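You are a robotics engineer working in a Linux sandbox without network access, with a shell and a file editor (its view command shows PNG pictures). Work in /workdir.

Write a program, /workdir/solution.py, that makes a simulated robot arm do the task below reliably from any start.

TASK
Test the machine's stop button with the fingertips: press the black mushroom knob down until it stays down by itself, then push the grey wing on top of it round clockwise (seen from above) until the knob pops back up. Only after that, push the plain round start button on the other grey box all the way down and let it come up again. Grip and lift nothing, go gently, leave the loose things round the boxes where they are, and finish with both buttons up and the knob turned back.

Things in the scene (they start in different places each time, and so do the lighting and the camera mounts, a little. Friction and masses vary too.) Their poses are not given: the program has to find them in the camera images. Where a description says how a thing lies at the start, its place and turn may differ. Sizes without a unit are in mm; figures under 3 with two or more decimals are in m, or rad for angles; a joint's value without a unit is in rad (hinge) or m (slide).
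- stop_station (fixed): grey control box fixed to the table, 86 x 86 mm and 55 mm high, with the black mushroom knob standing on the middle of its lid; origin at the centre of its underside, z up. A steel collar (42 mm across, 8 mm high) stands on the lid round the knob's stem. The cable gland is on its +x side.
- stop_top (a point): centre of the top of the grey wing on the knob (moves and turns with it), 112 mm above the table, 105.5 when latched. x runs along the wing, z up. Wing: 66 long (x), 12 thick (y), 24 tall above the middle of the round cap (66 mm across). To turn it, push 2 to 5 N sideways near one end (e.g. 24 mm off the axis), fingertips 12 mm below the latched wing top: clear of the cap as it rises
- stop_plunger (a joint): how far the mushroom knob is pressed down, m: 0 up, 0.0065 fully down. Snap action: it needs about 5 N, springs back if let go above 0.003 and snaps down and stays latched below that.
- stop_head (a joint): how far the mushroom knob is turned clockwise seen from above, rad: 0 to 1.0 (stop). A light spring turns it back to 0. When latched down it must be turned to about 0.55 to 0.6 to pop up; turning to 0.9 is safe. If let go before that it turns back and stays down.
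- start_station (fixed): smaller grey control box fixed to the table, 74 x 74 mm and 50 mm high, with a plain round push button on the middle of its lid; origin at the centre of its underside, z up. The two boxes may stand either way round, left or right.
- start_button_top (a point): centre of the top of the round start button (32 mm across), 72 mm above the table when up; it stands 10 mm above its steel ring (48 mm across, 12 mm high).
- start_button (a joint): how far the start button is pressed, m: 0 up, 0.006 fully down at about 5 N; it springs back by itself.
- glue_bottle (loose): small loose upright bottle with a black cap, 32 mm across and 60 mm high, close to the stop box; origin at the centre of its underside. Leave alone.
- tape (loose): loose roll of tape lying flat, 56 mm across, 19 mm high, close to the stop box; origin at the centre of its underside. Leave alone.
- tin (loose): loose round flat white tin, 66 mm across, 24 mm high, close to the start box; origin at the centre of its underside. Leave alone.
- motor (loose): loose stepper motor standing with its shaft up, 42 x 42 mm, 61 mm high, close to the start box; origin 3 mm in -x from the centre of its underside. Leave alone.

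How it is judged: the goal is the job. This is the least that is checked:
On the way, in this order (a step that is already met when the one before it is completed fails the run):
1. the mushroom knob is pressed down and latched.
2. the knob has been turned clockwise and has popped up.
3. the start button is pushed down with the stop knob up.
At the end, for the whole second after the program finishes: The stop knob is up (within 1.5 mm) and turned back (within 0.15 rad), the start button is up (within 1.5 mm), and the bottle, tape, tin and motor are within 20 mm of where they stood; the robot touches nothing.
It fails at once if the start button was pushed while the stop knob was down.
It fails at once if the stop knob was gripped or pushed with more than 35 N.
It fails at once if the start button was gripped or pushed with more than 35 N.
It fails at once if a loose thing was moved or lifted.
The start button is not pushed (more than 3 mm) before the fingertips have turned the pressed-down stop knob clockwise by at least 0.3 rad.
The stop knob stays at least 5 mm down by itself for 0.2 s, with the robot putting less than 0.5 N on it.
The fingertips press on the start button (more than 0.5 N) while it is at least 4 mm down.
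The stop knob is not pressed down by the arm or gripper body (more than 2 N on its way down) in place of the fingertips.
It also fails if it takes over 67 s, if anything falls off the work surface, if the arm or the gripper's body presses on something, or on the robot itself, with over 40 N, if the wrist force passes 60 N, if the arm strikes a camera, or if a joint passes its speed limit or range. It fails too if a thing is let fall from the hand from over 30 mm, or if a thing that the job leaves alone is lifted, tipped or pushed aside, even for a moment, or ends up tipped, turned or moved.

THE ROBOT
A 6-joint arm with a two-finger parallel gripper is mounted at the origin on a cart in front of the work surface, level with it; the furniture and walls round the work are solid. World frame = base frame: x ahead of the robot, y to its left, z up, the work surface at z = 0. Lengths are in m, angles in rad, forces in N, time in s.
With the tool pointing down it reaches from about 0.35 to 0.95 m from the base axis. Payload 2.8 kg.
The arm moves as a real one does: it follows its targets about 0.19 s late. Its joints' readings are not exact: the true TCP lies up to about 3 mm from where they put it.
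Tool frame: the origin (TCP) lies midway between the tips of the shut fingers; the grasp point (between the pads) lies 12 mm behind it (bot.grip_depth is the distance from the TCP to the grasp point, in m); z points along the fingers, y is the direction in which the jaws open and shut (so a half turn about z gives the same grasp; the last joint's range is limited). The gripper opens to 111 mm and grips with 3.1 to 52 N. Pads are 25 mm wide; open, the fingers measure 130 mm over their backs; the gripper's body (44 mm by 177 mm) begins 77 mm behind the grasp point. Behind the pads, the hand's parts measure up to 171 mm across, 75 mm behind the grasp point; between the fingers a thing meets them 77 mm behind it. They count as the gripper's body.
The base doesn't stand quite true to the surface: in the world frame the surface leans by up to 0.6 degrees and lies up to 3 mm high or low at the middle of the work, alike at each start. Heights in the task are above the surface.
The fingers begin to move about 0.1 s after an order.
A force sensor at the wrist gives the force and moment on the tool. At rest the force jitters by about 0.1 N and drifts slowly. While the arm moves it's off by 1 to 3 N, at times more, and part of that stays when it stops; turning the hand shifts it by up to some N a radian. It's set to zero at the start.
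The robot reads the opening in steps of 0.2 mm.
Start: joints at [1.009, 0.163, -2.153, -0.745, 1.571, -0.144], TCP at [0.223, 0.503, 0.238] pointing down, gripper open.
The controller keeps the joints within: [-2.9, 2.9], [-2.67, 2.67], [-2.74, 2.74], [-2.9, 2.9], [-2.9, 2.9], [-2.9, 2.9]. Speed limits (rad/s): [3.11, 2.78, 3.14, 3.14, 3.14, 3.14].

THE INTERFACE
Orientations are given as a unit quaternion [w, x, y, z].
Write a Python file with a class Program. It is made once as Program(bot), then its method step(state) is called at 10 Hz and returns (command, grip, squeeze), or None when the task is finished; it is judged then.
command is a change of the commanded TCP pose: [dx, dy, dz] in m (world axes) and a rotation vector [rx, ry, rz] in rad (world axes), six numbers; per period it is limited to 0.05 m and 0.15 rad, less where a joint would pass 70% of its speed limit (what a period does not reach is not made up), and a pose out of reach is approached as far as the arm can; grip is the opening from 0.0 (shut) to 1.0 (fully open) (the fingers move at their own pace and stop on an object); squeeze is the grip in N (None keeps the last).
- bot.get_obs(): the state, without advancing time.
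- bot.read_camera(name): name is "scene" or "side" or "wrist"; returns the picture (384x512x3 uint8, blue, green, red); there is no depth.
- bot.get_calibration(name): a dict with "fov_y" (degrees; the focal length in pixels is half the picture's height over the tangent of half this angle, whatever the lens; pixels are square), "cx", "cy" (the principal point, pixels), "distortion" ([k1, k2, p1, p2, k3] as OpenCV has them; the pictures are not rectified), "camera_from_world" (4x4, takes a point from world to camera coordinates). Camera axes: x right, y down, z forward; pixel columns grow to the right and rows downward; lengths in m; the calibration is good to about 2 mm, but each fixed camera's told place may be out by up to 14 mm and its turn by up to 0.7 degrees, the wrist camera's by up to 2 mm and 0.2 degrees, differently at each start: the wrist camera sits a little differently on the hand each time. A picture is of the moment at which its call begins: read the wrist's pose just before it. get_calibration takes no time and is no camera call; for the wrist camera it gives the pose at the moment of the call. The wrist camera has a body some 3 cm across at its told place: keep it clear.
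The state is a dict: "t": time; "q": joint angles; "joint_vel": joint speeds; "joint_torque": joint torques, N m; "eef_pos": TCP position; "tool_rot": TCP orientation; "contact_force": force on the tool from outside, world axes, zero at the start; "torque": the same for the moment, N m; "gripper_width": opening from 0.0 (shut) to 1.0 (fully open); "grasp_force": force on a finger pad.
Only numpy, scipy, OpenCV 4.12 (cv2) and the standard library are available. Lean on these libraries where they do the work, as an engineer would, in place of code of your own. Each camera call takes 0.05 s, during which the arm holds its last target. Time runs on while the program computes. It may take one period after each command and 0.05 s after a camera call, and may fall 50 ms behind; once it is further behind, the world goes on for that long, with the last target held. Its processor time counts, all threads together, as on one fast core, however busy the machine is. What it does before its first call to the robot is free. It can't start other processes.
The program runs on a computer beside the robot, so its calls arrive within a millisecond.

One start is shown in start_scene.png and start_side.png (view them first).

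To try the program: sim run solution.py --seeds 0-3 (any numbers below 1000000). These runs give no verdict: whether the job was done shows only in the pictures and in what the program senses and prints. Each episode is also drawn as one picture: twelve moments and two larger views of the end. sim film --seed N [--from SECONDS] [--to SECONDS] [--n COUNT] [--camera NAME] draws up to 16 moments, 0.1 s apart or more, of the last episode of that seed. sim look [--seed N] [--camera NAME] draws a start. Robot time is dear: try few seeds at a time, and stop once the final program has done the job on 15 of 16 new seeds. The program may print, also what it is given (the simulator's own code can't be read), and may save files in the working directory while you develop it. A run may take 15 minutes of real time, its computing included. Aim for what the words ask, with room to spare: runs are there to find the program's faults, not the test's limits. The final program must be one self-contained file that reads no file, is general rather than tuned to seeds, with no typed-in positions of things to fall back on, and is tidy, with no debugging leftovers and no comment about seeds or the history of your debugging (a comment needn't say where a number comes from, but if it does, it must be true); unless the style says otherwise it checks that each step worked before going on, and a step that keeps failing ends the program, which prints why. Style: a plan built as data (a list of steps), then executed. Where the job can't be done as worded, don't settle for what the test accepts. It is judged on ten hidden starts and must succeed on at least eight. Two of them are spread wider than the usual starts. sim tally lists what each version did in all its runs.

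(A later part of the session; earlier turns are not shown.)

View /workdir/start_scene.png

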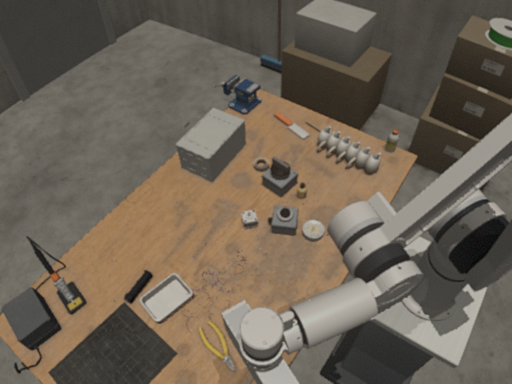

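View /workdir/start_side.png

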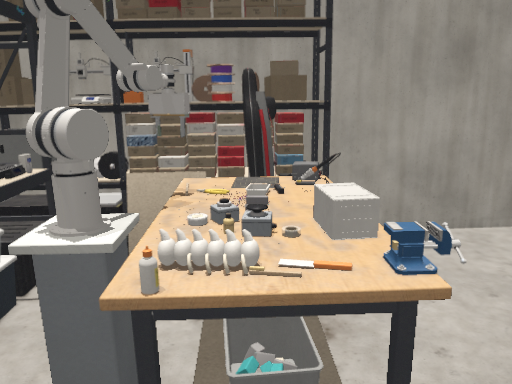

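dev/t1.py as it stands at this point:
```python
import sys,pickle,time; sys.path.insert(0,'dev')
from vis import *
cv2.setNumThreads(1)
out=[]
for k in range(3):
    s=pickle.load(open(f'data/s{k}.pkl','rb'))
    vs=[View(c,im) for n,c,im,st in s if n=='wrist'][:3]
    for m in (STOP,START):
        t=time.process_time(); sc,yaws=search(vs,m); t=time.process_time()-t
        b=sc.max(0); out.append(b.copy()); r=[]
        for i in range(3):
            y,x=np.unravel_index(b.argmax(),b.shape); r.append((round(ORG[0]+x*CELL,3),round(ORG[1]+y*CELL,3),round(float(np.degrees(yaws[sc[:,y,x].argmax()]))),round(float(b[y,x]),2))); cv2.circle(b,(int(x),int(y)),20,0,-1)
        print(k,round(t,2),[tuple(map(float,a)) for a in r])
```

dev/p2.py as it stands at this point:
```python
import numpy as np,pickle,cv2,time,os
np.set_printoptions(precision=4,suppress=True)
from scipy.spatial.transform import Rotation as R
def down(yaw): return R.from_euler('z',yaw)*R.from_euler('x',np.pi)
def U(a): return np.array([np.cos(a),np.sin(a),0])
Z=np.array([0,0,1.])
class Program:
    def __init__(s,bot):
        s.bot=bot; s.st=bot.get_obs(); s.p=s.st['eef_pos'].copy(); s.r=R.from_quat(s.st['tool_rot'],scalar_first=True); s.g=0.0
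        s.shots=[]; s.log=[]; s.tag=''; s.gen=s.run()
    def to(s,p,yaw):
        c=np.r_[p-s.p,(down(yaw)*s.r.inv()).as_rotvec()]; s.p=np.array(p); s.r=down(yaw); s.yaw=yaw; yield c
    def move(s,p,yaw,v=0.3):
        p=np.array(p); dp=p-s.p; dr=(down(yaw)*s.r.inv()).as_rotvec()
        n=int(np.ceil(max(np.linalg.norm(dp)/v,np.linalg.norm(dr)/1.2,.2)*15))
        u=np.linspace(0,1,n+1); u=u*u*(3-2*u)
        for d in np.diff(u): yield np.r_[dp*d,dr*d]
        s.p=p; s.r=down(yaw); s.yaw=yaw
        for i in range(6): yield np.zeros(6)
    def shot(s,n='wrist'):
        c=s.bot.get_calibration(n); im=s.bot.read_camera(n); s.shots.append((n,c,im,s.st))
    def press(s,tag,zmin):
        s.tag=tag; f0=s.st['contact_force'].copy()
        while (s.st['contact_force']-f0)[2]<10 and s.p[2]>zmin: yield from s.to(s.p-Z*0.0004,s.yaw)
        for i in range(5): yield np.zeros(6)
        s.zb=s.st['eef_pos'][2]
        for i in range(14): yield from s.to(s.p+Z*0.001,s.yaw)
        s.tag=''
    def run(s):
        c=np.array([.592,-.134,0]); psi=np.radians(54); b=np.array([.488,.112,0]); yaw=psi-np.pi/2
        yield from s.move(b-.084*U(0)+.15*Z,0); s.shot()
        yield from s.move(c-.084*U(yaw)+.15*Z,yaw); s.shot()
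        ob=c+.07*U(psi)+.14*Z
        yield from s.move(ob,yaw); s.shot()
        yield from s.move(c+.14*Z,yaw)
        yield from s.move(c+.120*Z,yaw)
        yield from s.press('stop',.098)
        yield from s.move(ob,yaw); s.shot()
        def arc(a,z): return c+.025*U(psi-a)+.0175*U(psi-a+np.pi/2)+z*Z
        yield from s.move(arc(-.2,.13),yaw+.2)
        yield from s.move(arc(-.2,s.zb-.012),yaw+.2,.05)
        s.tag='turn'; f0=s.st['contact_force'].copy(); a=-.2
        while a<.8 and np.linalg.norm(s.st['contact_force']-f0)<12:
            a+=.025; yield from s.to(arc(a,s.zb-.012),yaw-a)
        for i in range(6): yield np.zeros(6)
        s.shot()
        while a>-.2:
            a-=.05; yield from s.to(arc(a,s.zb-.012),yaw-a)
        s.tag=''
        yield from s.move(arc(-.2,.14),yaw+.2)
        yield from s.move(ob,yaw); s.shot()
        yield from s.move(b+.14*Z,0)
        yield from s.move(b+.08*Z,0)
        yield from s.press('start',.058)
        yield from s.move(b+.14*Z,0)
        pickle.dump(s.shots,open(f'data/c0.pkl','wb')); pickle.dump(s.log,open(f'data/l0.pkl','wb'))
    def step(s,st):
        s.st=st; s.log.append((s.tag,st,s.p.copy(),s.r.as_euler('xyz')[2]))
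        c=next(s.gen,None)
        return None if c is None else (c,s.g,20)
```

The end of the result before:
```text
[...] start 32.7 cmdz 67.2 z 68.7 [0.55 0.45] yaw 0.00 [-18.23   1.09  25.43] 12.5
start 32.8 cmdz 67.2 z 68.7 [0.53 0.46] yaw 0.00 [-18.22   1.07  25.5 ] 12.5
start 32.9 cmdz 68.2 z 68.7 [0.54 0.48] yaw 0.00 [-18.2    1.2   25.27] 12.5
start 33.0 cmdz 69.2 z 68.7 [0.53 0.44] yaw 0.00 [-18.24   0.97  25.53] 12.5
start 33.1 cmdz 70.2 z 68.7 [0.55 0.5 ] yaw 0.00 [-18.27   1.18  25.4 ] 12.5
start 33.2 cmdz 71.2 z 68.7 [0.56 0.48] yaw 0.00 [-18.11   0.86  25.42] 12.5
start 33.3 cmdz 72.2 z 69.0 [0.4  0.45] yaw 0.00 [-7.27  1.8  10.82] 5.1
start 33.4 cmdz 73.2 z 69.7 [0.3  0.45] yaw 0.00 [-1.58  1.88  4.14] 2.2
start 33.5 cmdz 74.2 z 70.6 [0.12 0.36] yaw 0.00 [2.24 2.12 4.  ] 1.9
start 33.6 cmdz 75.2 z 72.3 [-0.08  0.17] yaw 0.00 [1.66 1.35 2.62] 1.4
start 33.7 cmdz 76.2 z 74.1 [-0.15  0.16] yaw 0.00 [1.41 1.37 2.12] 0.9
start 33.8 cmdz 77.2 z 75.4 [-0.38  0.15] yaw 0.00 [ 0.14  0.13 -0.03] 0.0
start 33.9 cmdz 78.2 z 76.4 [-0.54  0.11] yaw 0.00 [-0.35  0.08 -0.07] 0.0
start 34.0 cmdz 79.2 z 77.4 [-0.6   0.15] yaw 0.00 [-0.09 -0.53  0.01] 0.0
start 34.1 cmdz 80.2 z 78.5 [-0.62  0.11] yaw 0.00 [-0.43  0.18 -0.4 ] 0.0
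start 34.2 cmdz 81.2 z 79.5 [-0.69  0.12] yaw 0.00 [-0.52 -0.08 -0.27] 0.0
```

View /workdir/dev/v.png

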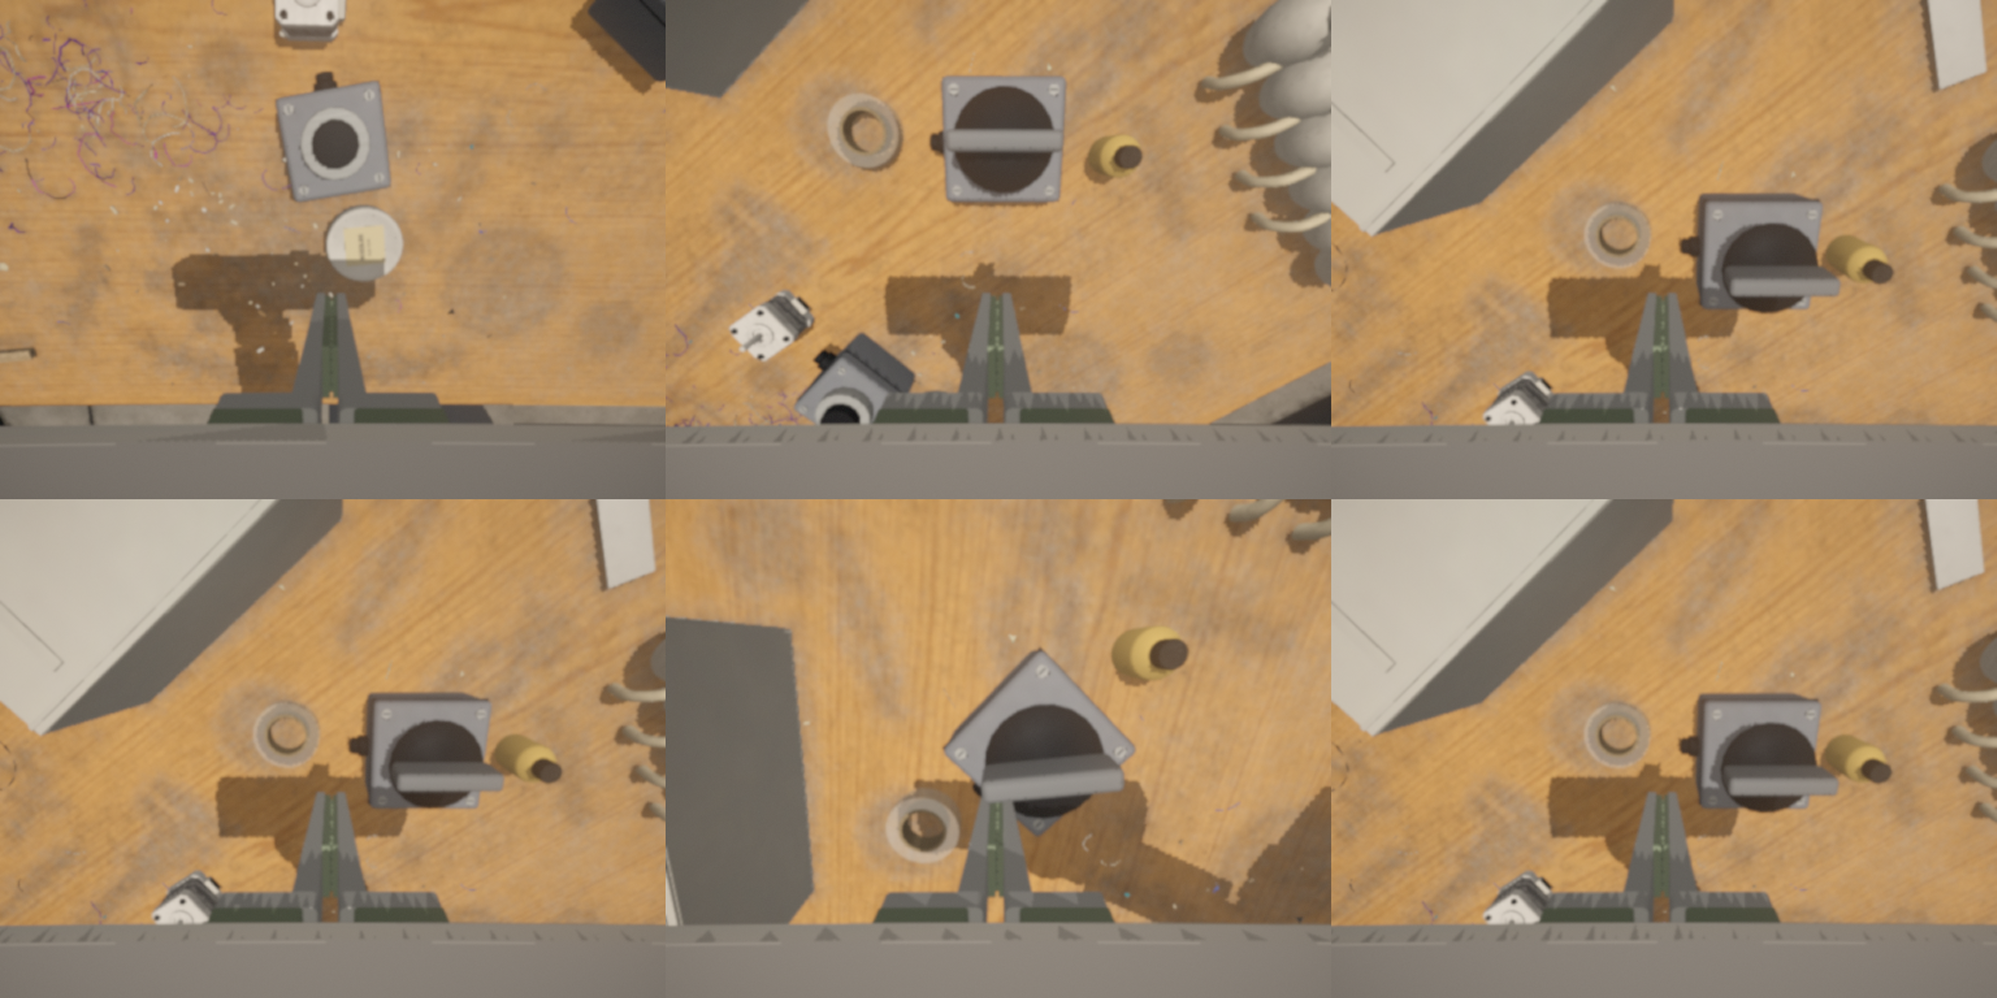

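```bash
cd /workdir; cat > solution.py <<'E'
"""Test a machine's stop button with the shut fingertips, then press its start button.

Both boxes are found by matching their known outlines to wrist camera pictures. Heights are
found by touch. The job is the list PLAN at the end of the file: each step has an action and
a check, and a step that keeps failing ends the program with the reason printed.

Units are m, rad, N and s. Whatever moves the arm is a generator of one command per period.
"""
from dataclasses import dataclass
from itertools import product
from typing import Callable

import cv2
import numpy as np
from scipy.ndimage import map_coordinates
from scipy.optimize import minimize
from scipy.spatial.transform import Rotation

PERIOD = 0.1
UP = np.array([0.0, 0.0, 1.0])

# The hand, in the tool frame.
SQUEEZE = 20.0
FINGER_HALF_WIDTH = 0.011
HAND_BOXES = [((-0.013, 0.013), (-0.012, 0.012), (-0.090, 0.0)),
              ((-0.022, 0.022), (-0.090, 0.090), (-0.120, -0.085))]

# Free motion.
TRAVEL_SPEED = 0.35
TRAVEL_TURN_RATE = 1.5
APPROACH_SPEED = 0.08
SETTLE_TIME = 0.4
CLEAR_HEIGHT = 0.15             # fingertips pass over everything in the work area
MID_REACH = 0.55
BUMP_FORCE = 10.0

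# Looking.
SURVEY_HEIGHT = 0.35
SURVEY_ROWS = (0.54, 0.60)      # x of the sweep, for the first and the second try
SURVEY_STOPS = (0.2, 0.0, -0.2)
MAP_ORIGIN, MAP_CELL, MAP_SIZE = np.array([0.33, -0.42]), 0.003, (160, 280)
MIN_SURVEY_SCORE = 0.42
MIN_FIT_SCORE = 0.35
SLANT_OFFSET = 0.12             # how far the camera stands aside to see the knob's height

# Pressing.
HOVER = 0.015                   # more than the errors in the table's and the arm's height
SEEK_SPEED = 0.006
CREEP_SPEED = 0.001             # the arm follows late and the buttons' end stops are stiff
RELEASE_SPEED = 0.008
TOUCH_FORCE = 1.0
PRESS_FORCE_LIMIT = 14.0
STROKE_TOLERANCE = 0.002

# Turning.
WING_THICKNESS = 0.012
PUSH_RADIUS = 0.024
PUSH_DEPTH = 0.012              # below the top of the latched wing
ENTRY_ANGLE = -0.4              # the fingertips come down this far short of the wing
TURN_ANGLES = (0.82, 0.92)      # for the first and the second try
TURN_RATE = 0.4
RETURN_RATE = 0.7
TURN_FORCE_LIMIT = 12.0
TURNED_BACK = 0.1


class StepFailed(Exception):
    """A step did not do what it should; the message says why."""


def require(condition, reason):
    if not condition:
        raise StepFailed(reason)


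def heading(angle):
    return np.array([np.cos(angle), np.sin(angle), 0.0])


def about_z(angle):
    c, s = np.cos(angle), np.sin(angle)
    return np.array([[c, -s, 0.0], [s, c, 0.0], [0.0, 0.0, 1.0]])


def nearest_half_turn(angle, wanted):
    """The angle, give or take half turns, that lies nearest to the wanted one."""
    return angle + np.pi * np.round((wanted - angle) / np.pi)


# ---------------------------------------------------------------- what the stations look like

@dataclass(frozen=True)
class Outline:
    """A level edge of a station, as points with outward normals in the station's frame."""
    points: np.ndarray
    normals: np.ndarray
    round: bool
    dark: bool = False          # darker inside than outside


def circle(diameter, height, dark=False):
    normals = np.array([heading(a) for a in np.linspace(0, 2 * np.pi, 48, endpoint=False)])
    return Outline(normals * diameter / 2 + height * UP, normals, True, dark)


def rectangle(length, width, height):
    points, normals = [], []
    for side, (depth, span) in enumerate([(length, width), (width, length)] * 2):
        out, along = heading(side * np.pi / 2), heading((side + 1) * np.pi / 2)
        for s in np.linspace(-0.4, 0.4, int(span / 0.003)) * span:
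            points.append(out * depth / 2 + along * s + height * UP)
            normals.append(out)
    return Outline(np.array(points), np.array(normals), False)


@dataclass(frozen=True)
class Station:
    name: str
    fixed: tuple                # outlines of the box
    moving: tuple               # outlines of its button
    top: float                  # height of the button's top when up
    stroke: float
    seated_force: float         # at the end of the stroke, this much means the end stop

    @property
    def outlines(self):
        return self.fixed + self.moving


STOP = Station("stop knob",
               fixed=(rectangle(0.086, 0.086, 0.055),),
               moving=(circle(0.066, 0.080, dark=True), rectangle(0.066, WING_THICKNESS, 0.112)),
               top=0.112, stroke=0.0065, seated_force=3.5)
START = Station("start button",
                fixed=(rectangle(0.074, 0.074, 0.050), circle(0.048, 0.062)),
                moving=(circle(0.032, 0.072, dark=True),),
                top=0.072, stroke=0.006, seated_force=7.5)


@dataclass(frozen=True)
class Sighting:
    """Where a station stands, and how well its outlines fit the pictures there (0 to 1)."""
    centre: np.ndarray
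    yaw: float
    score: float

    @property
    def bearing(self):
        return np.arctan2(self.centre[1], self.centre[0])


# ---------------------------------------------------------------- vision

class View:
    """A rectified wrist picture, in log brightness so that edges in shadow count in full."""

    def __init__(self, calibration, picture, world_from_tool):
        rows, cols = picture.shape[:2]
        focal = rows / 2 / np.tan(np.radians(calibration["fov_y"]) / 2)
        lens = np.array([[focal, 0, calibration["cx"]], [0, focal, calibration["cy"]], [0, 0, 1]])
        distortion = np.asarray(calibration["distortion"], float)
        self.projection = lens @ np.asarray(calibration["camera_from_world"])[:3]
        self.image = cv2.undistort(np.log(picture.astype(np.float32) + 10), lens, distortion)

        usable = (self.image[..., 0] > 0).astype(np.uint8)
        for box in HAND_BOXES:
            corners = np.array([(*c, 1.0) for c in product(*box)]) @ world_from_tool[:3].T
            cv2.fillConvexPoly(usable, cv2.convexHull(self.project(corners).astype(np.int32)), 0)
        self.usable = cv2.erode(usable, np.ones((9, 9), np.uint8),
                                borderType=cv2.BORDER_CONSTANT, borderValue=0)

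    def project(self, points):
        pixels = points @ self.projection[:, :3].T + self.projection[:, 3]
        return pixels[:, :2] / pixels[:, 2:]

    def on_map(self, height):
        """The picture and its usable part, seen from straight above on a level plane."""
        plane = np.array([[MAP_CELL, 0, MAP_ORIGIN[0]], [0, MAP_CELL, MAP_ORIGIN[1]],
                          [0, 0, height], [0, 0, 1]])
        return [cv2.warpPerspective(layer, self.projection @ plane, MAP_SIZE,
                                    flags=cv2.INTER_LINEAR | cv2.WARP_INVERSE_MAP)
                for layer in (cv2.GaussianBlur(self.image, (0, 0), 0.7), self.usable)]

    def edge_score(self, outlines, shift, yaw):
        """Mean contrast (0 to 1) across the outlines when they are turned and shifted so."""
        turn, scores = about_z(yaw), []
        for outline in outlines:
            points, reach = outline.points @ turn.T + shift, 0.001 * outline.normals @ turn.T
            where = self.project(np.vstack([points + reach, points - reach])).T[::-1]
            colours = np.array([map_coordinates(self.image[..., c], where, order=1) for c in range(3)])
            outside, inside = np.split(colours, 2, axis=1)
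            usable = map_coordinates(self.usable, where, order=0).reshape(2, -1).min(axis=0)
            step = outside - inside
            contrast = step.mean(axis=0) if outline.dark else np.sqrt((step ** 2).mean(axis=0))
            scores.append(np.mean(usable * contrast / (np.abs(contrast) + 0.2)))
        return np.mean(scores)


def edge_field(views, outline):
    """Edge directions on the map at the outline's height, averaged over the views.

    A dark outline gets the brightness gradient; any other gets the colour gradient with its
    angle doubled, which makes it the same whichever side is the brighter.
    """
    total, count = 0.0, 0
    for view in views:
        image, usable = view.on_map(outline.points[0, 2])
        gx, gy = cv2.Sobel(image, -1, 1, 0, scale=1 / 8), cv2.Sobel(image, -1, 0, 1, scale=1 / 8)
        if outline.dark:
            gx, gy = gx.mean(axis=2), gy.mean(axis=2)
            field = np.dstack([gx, gy]) / np.sqrt(gx ** 2 + gy ** 2 + 0.06 ** 2)[..., None]
        else:
            xx, yy, xy = (gx * gx).mean(axis=2), (gy * gy).mean(axis=2), (gx * gy).mean(axis=2)
            field = np.dstack([xx - yy, 2 * xy]) / (xx + yy + 0.045 ** 2)[..., None]
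        total, count = total + field * usable[..., None], count + usable
    return (total / np.maximum(count, 1)[..., None]).astype(np.float32)


def match_outline(field, outline, yaw):
    """How well the field agrees with the turned outline, for every cell as its centre."""
    cells = np.rint(outline.points @ about_z(yaw)[:2].T / MAP_CELL).astype(int)
    angles = (np.arctan2(outline.normals[:, 1], outline.normals[:, 0]) + yaw) * (1 if outline.dark else 2)
    half = np.abs(cells).max()
    kernel = np.zeros((2 * half + 1, 2 * half + 1, 2), np.float32)
    np.add.at(kernel, (cells[:, 1] + half, cells[:, 0] + half),
              np.c_[np.cos(angles), np.sin(angles)] / len(angles))
    padded = cv2.copyMakeBorder(field, half, half, half, half, cv2.BORDER_CONSTANT)
    return cv2.matchTemplate(padded, kernel, cv2.TM_CCORR)


def search_map(views, station):
    """The best place for the station anywhere in the work area, good to a few mm."""
    yaws = np.radians(np.arange(-90, 90, 7.5))
    scores = np.zeros((len(yaws), *MAP_SIZE[::-1]), np.float32)
    for outline in station.outlines:
        field = edge_field(views, outline)
        scores += [match_outline(field, outline, yaw) for yaw in ([0.0] if outline.round else yaws)]
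    k, row, col = np.unravel_index(scores.argmax(), scores.shape)
    centre = np.append(MAP_ORIGIN + MAP_CELL * np.array([col, row]), 0.0)
    return Sighting(centre, yaws[k], scores.max() / len(station.outlines))


def maximise(score, spacing, reach):
    """Try a grid of `reach` spacings each way round zero, then polish its best point."""
    spacing = np.array(spacing)

    def cost(steps):
        return -score(*(spacing * steps))

    best = np.array(min(product(*(range(-n, n + 1) for n in reach)), key=cost), float)
    simplex = np.vstack([best, best + 0.5 * np.eye(len(best))])
    result = minimize(cost, best, method="Nelder-Mead",
                      options={"initial_simplex": simplex, "xatol": 0.03, "fatol": 1e-3})
    return spacing * result.x, -result.fun


def refine(view, outlines, guess):
    """The sighting near the guess that fits a close view best."""
    def score(dx, dy, dyaw):
        return view.edge_score(outlines, guess.centre + [dx, dy, 0], guess.yaw + dyaw)

    (dx, dy, dyaw), best = maximise(score, (0.002, 0.002, 0.07), (3, 3, 1))
    return Sighting(guess.centre + [dx, dy, 0], guess.yaw + dyaw, best)


def read_knob(view, stop):
    """How far the stop knob looks pressed and turned against its own box, in a slanted view."""
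    box = refine(view, STOP.fixed, stop)

    def score(drop, turn):
        return view.edge_score(STOP.moving, box.centre - (STOP.stroke / 2 + drop) * UP, box.yaw - turn)

    (drop, turn), best = maximise(score, (0.002, 0.08), (5, 6))
    require(best > MIN_FIT_SCORE * 0.8, f"the stop knob is not clear in the picture (score {best:.2f})")
    return STOP.stroke / 2 + drop, turn


# ---------------------------------------------------------------- the arm

@dataclass(frozen=True)
class Press:
    """Fingertip heights during a press."""
    touched: float              # on first feeling the button
    bottom: float               # at its end stop
    parted: float               # on last feeling it on the way up


class Arm:
    """Moves the hand, pointing down, and keeps track of its commanded pose."""

    def __init__(self, bot):
        self.bot = bot
        self.state = bot.get_obs()
        self.position = np.array(self.state["eef_pos"], float)
        self.rotation = Rotation.from_quat(self.state["tool_rot"], scalar_first=True)
        self.yaw = np.arctan2(*self.rotation.apply([1, 0, 0])[1::-1])
        self.force_zero = np.zeros(3)
        world_from_camera = np.linalg.inv(bot.get_calibration("wrist")["camera_from_world"])
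        self.camera_ahead = (world_from_camera[:3, 3] - self.position) @ heading(self.yaw)

    @property
    def force(self):
        return self.state["contact_force"] - self.force_zero

    @property
    def height(self):
        return self.state["eef_pos"][2]

    def command(self, position, yaw):
        rotation = Rotation.from_euler("xz", [np.pi, yaw])
        change = np.r_[position - self.position, (rotation * self.rotation.inv()).as_rotvec()]
        self.position, self.rotation, self.yaw = np.array(position), rotation, yaw
        return change

    def wait(self, duration):
        for _ in range(round(duration / PERIOD)):
            yield np.zeros(6)

    def zero_force(self):
        samples = []
        for command in self.wait(0.3):
            yield command
            samples.append(self.state["contact_force"])
        self.force_zero = np.mean(samples, axis=0)

    def move(self, position, yaw, speed=TRAVEL_SPEED, settle=SETTLE_TIME, guarded=True):
        """Go in a straight line, easing in and out; if guarded, fail on bumping into something."""
        start, start_yaw, start_force = self.position, self.yaw, self.force
        duration = 1.5 * max(np.linalg.norm(position - start) / speed,
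                             abs(yaw - start_yaw) / TRAVEL_TURN_RATE, 0.25)
        for u in np.linspace(0, 1, int(np.ceil(duration / PERIOD)) + 1)[1:]:
            share = u * u * (3 - 2 * u)
            yield self.command(start + share * (position - start), start_yaw + share * (yaw - start_yaw))
            require(not guarded or np.linalg.norm(self.force - start_force) < BUMP_FORCE,
                    "the hand bumped into something")
        yield from self.wait(settle)

    def rise(self, settle=0.0):
        if self.position[2] < CLEAR_HEIGHT - 1e-3:
            yield from self.move(np.append(self.position[:2], CLEAR_HEIGHT), self.yaw,
                                 speed=2 * APPROACH_SPEED, settle=settle, guarded=False)

    def descend_to(self, position, yaw):
        """Travel above a place at the clear height, then come straight down to it."""
        yield from self.move(np.append(position[:2], CLEAR_HEIGHT), yaw, settle=0.1)
        yield from self.move(position, yaw, speed=APPROACH_SPEED)

    def look(self):
        state = self.bot.get_obs()
        world_from_tool = np.eye(4)
        world_from_tool[:3, :3] = Rotation.from_quat(state["tool_rot"], scalar_first=True).as_matrix()
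        world_from_tool[:3, 3] = state["eef_pos"]
        calibration = self.bot.get_calibration("wrist")
        return View(calibration, self.bot.read_camera("wrist"), world_from_tool)

    def under_camera(self, place, yaw):
        """Where the fingertips go to put the camera straight above a place on the table."""
        return place - self.camera_ahead * heading(yaw) + CLEAR_HEIGHT * UP

    def nudge(self, speed):
        return self.command(self.position + speed * PERIOD * UP, self.yaw)

    def press(self, station, centre, yaw):
        """Feel for a button, press it to its end stop and come off it slowly."""
        yield from self.descend_to(centre + (station.top + HOVER) * UP, yaw)
        yield from self.zero_force()

        felt = []
        while len(felt) < 2:
            require(self.position[2] > station.top - HOVER, f"the {station.name} was not felt")
            yield self.nudge(-SEEK_SPEED)
            felt = felt + [self.height] if self.force[2] > TOUCH_FORCE else []
        touched = felt[0]

        while touched - self.height < station.stroke - STROKE_TOLERANCE or self.force[2] < station.seated_force:
            require(np.linalg.norm(self.force) < PRESS_FORCE_LIMIT, f"the {station.name} does not give way")
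            require(touched - self.position[2] < 2.5 * station.stroke, f"the {station.name} has no end stop")
            yield self.nudge(-CREEP_SPEED)

        bottom = parted = self.height
        while self.height < touched + 0.002:
            require(self.position[2] < touched + HOVER, "the arm does not rise")
            yield self.nudge(RELEASE_SPEED)
            bottom = min(bottom, self.height)
            if self.force[2] > TOUCH_FORCE:
                parted = self.height
        return Press(touched, bottom, parted)


# ---------------------------------------------------------------- the job

class Job:
    """The actions and checks that the plan is made of, and what they have found out so far."""

    def __init__(self, arm):
        self.arm = arm
        self.attempt = 0
        self.stop = self.start = None       # sightings
        self.knob_up = None                 # the drop read from the untouched knob
        self.stop_press = self.start_press = None

    # Finding the stations.

    def survey(self):
        views = []
        for y in SURVEY_STOPS:
            yield from self.arm.move(np.array([SURVEY_ROWS[self.attempt], y, SURVEY_HEIGHT]), 0.0)
            views.append(self.arm.look())
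        self.stop, self.start = search_map(views, STOP), search_map(views, START)

    def check_survey(self):
        for station, seen in ((STOP, self.stop), (START, self.start)):
            require(seen.score > MIN_SURVEY_SCORE, f"the {station.name} was not found (score {seen.score:.2f})")
        require(np.linalg.norm(self.stop.centre - self.start.centre) > 0.08, "both boxes were seen in one place")

    def measure(self, station, seen, yaw):
        """Look from straight above, where an error in height does not shift the centre."""
        yield from self.arm.move(self.arm.under_camera(seen.centre, yaw), yaw)
        return refine(self.arm.look(), station.outlines, seen)

    def measure_stop(self):
        self.stop = yield from self.measure(STOP, self.stop, self.knob_yaw)

    def check_stop_measured(self):
        require(self.stop.score > MIN_FIT_SCORE, f"the stop box fits badly (score {self.stop.score:.2f})")

    def measure_start(self):
        # With the camera to one side the fingertips stay as far from the base as the button is.
        yaw = nearest_half_turn(self.start.bearing + np.pi / 2, self.arm.yaw)
        self.start = yield from self.measure(START, self.start, yaw)

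    def check_start_measured(self):
        require(self.start.score > MIN_FIT_SCORE, f"the start box fits badly (score {self.start.score:.2f})")

    # The stop knob.

    @property
    def knob_yaw(self):
        """The hand's yaw that turns the narrow side of the shut fingers towards the wing."""
        return nearest_half_turn(self.stop.yaw + np.pi / 2, self.stop.bearing + 0.2)

    def view_knob(self):
        """Read the knob from a slant along its wing, the same each time."""
        yaw = self.knob_yaw
        places = [self.arm.under_camera(self.stop.centre + side * SLANT_OFFSET * heading(self.stop.yaw), yaw)
                  for side in (-1, 1)]
        yield from self.arm.rise()
        yield from self.arm.move(min(places, key=lambda p: abs(np.linalg.norm(p[:2]) - MID_REACH)), yaw)
        return read_knob(self.arm.look(), self.stop)

    def note_knob_up(self):
        self.knob_up, self.knob_turn = yield from self.view_knob()
        self.knob_drop = 0.0

    def update_knob(self):
        drop, self.knob_turn = yield from self.view_knob()
        self.knob_drop = drop - self.knob_up

    def check_knob_up(self):
        require(self.knob_drop < STOP.stroke / 2, f"the knob is still {self.knob_drop * 1e3:.1f} mm down")
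        require(abs(self.knob_turn) < TURNED_BACK, f"the knob stands turned by {self.knob_turn:.2f} rad")

    def press_stop(self):
        self.stop_press = yield from self.arm.press(STOP, self.stop.centre, self.knob_yaw)
        yield from self.update_knob()

    def check_latched(self):
        require(self.knob_drop > STOP.stroke / 2, f"the knob stays only {self.knob_drop * 1e3:.1f} mm down")

    def beside_wing(self, angle, height):
        """The hand's pose that lays the fingers against the wing turned clockwise by the angle."""
        yaw = self.knob_yaw - angle
        offset = PUSH_RADIUS * heading(yaw + np.pi / 2) - (WING_THICKNESS / 2 + FINGER_HALF_WIDTH) * heading(yaw)
        return self.stop.centre + offset + height * UP, yaw

    def sweep(self, angles, heights, rate):
        """Carry the fingers round the knob's axis; stop early, with the angle, if it resists."""
        count = int(np.ceil(abs(angles[1] - angles[0]) / (rate * PERIOD))) + 1
        for angle, height in zip(np.linspace(*angles, count), np.linspace(*heights, count)):
            yield self.arm.command(*self.beside_wing(angle, height))
            if angles[1] > angles[0] and np.linalg.norm(self.arm.force) > TURN_FORCE_LIMIT:
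                break
        return angle

    def turn_wing(self):
        low = self.stop_press.bottom - PUSH_DEPTH
        yield from self.arm.descend_to(*self.beside_wing(ENTRY_ANGLE, low))
        yield from self.arm.zero_force()
        reached = yield from self.sweep((ENTRY_ANGLE, TURN_ANGLES[self.attempt]), (low, low), TURN_RATE)
        yield from self.arm.wait(0.5)
        # Lead the wing back rather than let it snap, rising as far as the knob has.
        yield from self.sweep((reached, ENTRY_ANGLE / 2), (low + STOP.stroke / 2, low + 1.5 * STOP.stroke), RETURN_RATE)
        yield from self.update_knob()

    # The start button.

    def press_start(self):
        self.start_press = yield from self.arm.press(START, self.start.centre, self.arm.yaw)

    def check_start_pressed(self):
        press = self.start_press
        depth, lag = press.touched - press.bottom, press.touched - press.parted
        require(depth > START.stroke - STROKE_TOLERANCE, f"the start button went only {depth * 1e3:.1f} mm down")
        require(lag < START.stroke / 2, f"the start button stayed {lag * 1e3:.1f} mm down")

    def withdraw(self):
        yield from self.arm.rise()
        yield from self.arm.wait(SETTLE_TIME)

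    def check_clear(self):
        require(self.arm.height > CLEAR_HEIGHT - 0.01, "the hand has not risen clear")


@dataclass(frozen=True)
class Step:
    name: str
    action: Callable
    check: Callable
    tries: int = 2


PLAN = [
    Step("find both boxes", Job.survey, Job.check_survey),
    Step("measure the stop box", Job.measure_stop, Job.check_stop_measured),
    Step("note how the knob looks when up", Job.note_knob_up, Job.check_knob_up),
    Step("press the stop knob until it latches", Job.press_stop, Job.check_latched),
    Step("turn the wing until the knob pops up", Job.turn_wing, Job.check_knob_up),
    Step("measure the start box", Job.measure_start, Job.check_start_measured),
    Step("press and release the start button", Job.press_start, Job.check_start_pressed),
    Step("withdraw", Job.withdraw, Job.check_clear),
]


class Program:
    def __init__(self, bot):
        cv2.setNumThreads(1)
        self.arm = Arm(bot)
        self.job = Job(self.arm)
        self.commands = self.execute(PLAN)

    def execute(self, plan):
        for step in plan:
            for attempt in range(step.tries):
                self.job.attempt = attempt
                try:
                    yield from step.action(self.job)
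                    step.check(self.job)
                    break
                except StepFailed as reason:
                    print(f"'{step.name}' failed, try {attempt + 1} of {step.tries}: {reason}")
                    yield from self.job.withdraw()
            else:
                print(f"Stopped: could not {step.name}.")
                return
        print("Done: stop knob latched and released, start button pressed.")

    def step(self, state):
        self.arm.state = state
        command = next(self.commands, None)
        return None if command is None else (command, 0.0, SQUEEZE)
E
cat > dev/t2.py <<'E'
import sys,pickle,time; sys.path.insert(0,'.')
from solution import *
np.set_printoptions(precision=4,suppress=True)
cv2.setNumThreads(1)
def V(x):
    n,c,im,st=x; T=np.eye(4); T[:3,:3]=Rotation.from_quat(st['tool_rot'],scalar_first=True).as_matrix(); T[:3,3]=st['eef_pos']; return View(c,im,T)
for k in range(3):
    vs=[V(x) for x in pickle.load(open(f'data/s{k}.pkl','rb')) if x[0]=='wrist'][:3]
    for m in (STOP,START):
        t=time.process_time(); r=search_map(vs,m); print(k,round(time.process_time()-t,2),r)
vs=[V(x) for x in pickle.load(open('data/c0.pkl','rb'))]
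t=time.process_time();print(refine(vs[0],START.outlines,Sighting(np.array([.49,.11,0]),np.radians(-75),0)),time.process_time()-t)
s=refine(vs[1],STOP.outlines,Sighting(np.array([.594,-.132,0]),np.radians(52),0));print(s)
for i in (2,3,5):
    t=time.process_time();print(read_knob(vs[i],s),time.process_time()-t)
v=vs[2]; cv2.imwrite('dev/v.png',(np.exp(v.image)-10)*(0.5+0.5*v.usable[...,None]))
E
python3 dev/t2.py
```

View /workdir/dev/v.png

```text
0 0.64 Sighting(centre=array([ 0.591, -0.135,  0.   ]), yaw=np.float64(0.9162978572970231), score=np.float32(0.78639704))
0 0.33 Sighting(centre=array([0.489, 0.114, 0.   ]), yaw=np.float64(-1.4398966328953218), score=np.float32(0.6699126))
1 0.58 Sighting(centre=array([0.6  , 0.162, 0.   ]), yaw=np.float64(-0.5235987755982988), score=np.float32(0.7994337))
1 0.36 Sighting(centre=array([ 0.483, -0.039,  0.   ]), yaw=np.float64(-0.1308996938995747), score=np.float32(0.64171594))
2 0.57 Sighting(centre=array([ 0.603, -0.228,  0.   ]), yaw=np.float64(0.1308996938995747), score=np.float32(0.75714827))
2 0.35 Sighting(centre=array([0.456, 0.177, 0.   ]), yaw=np.float64(-1.5707963267948966), score=np.float32(0.57905483))
Sighting(centre=array([0.4871, 0.1132, 0.    ]), yaw=np.float64(-1.4061799882016373), score=np.float64(0.4847646653652191)) 0.2631159849999998
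Sighting(centre=array([ 0.5936, -0.1352,  0.    ]), yaw=np.float64(0.942712678762302), score=np.float64(0.556406557559967))
(np.float64(0.0010864906311035152), np.float64(-0.00917694091796875)) 0.24347971200000007
(np.float64(0.006879325866699219), np.float64(-0.005539703369140625)) 0.25069488200000034
(np.float64(0.0014095916748046874), np.float64(-0.010582275390625)) 0.23084527500000007
[ WARN:0@5.874] global loadsave.cpp:1063 imwrite_ Unsupported depth image for selected encoder is fallbacked to CV_8U.
```

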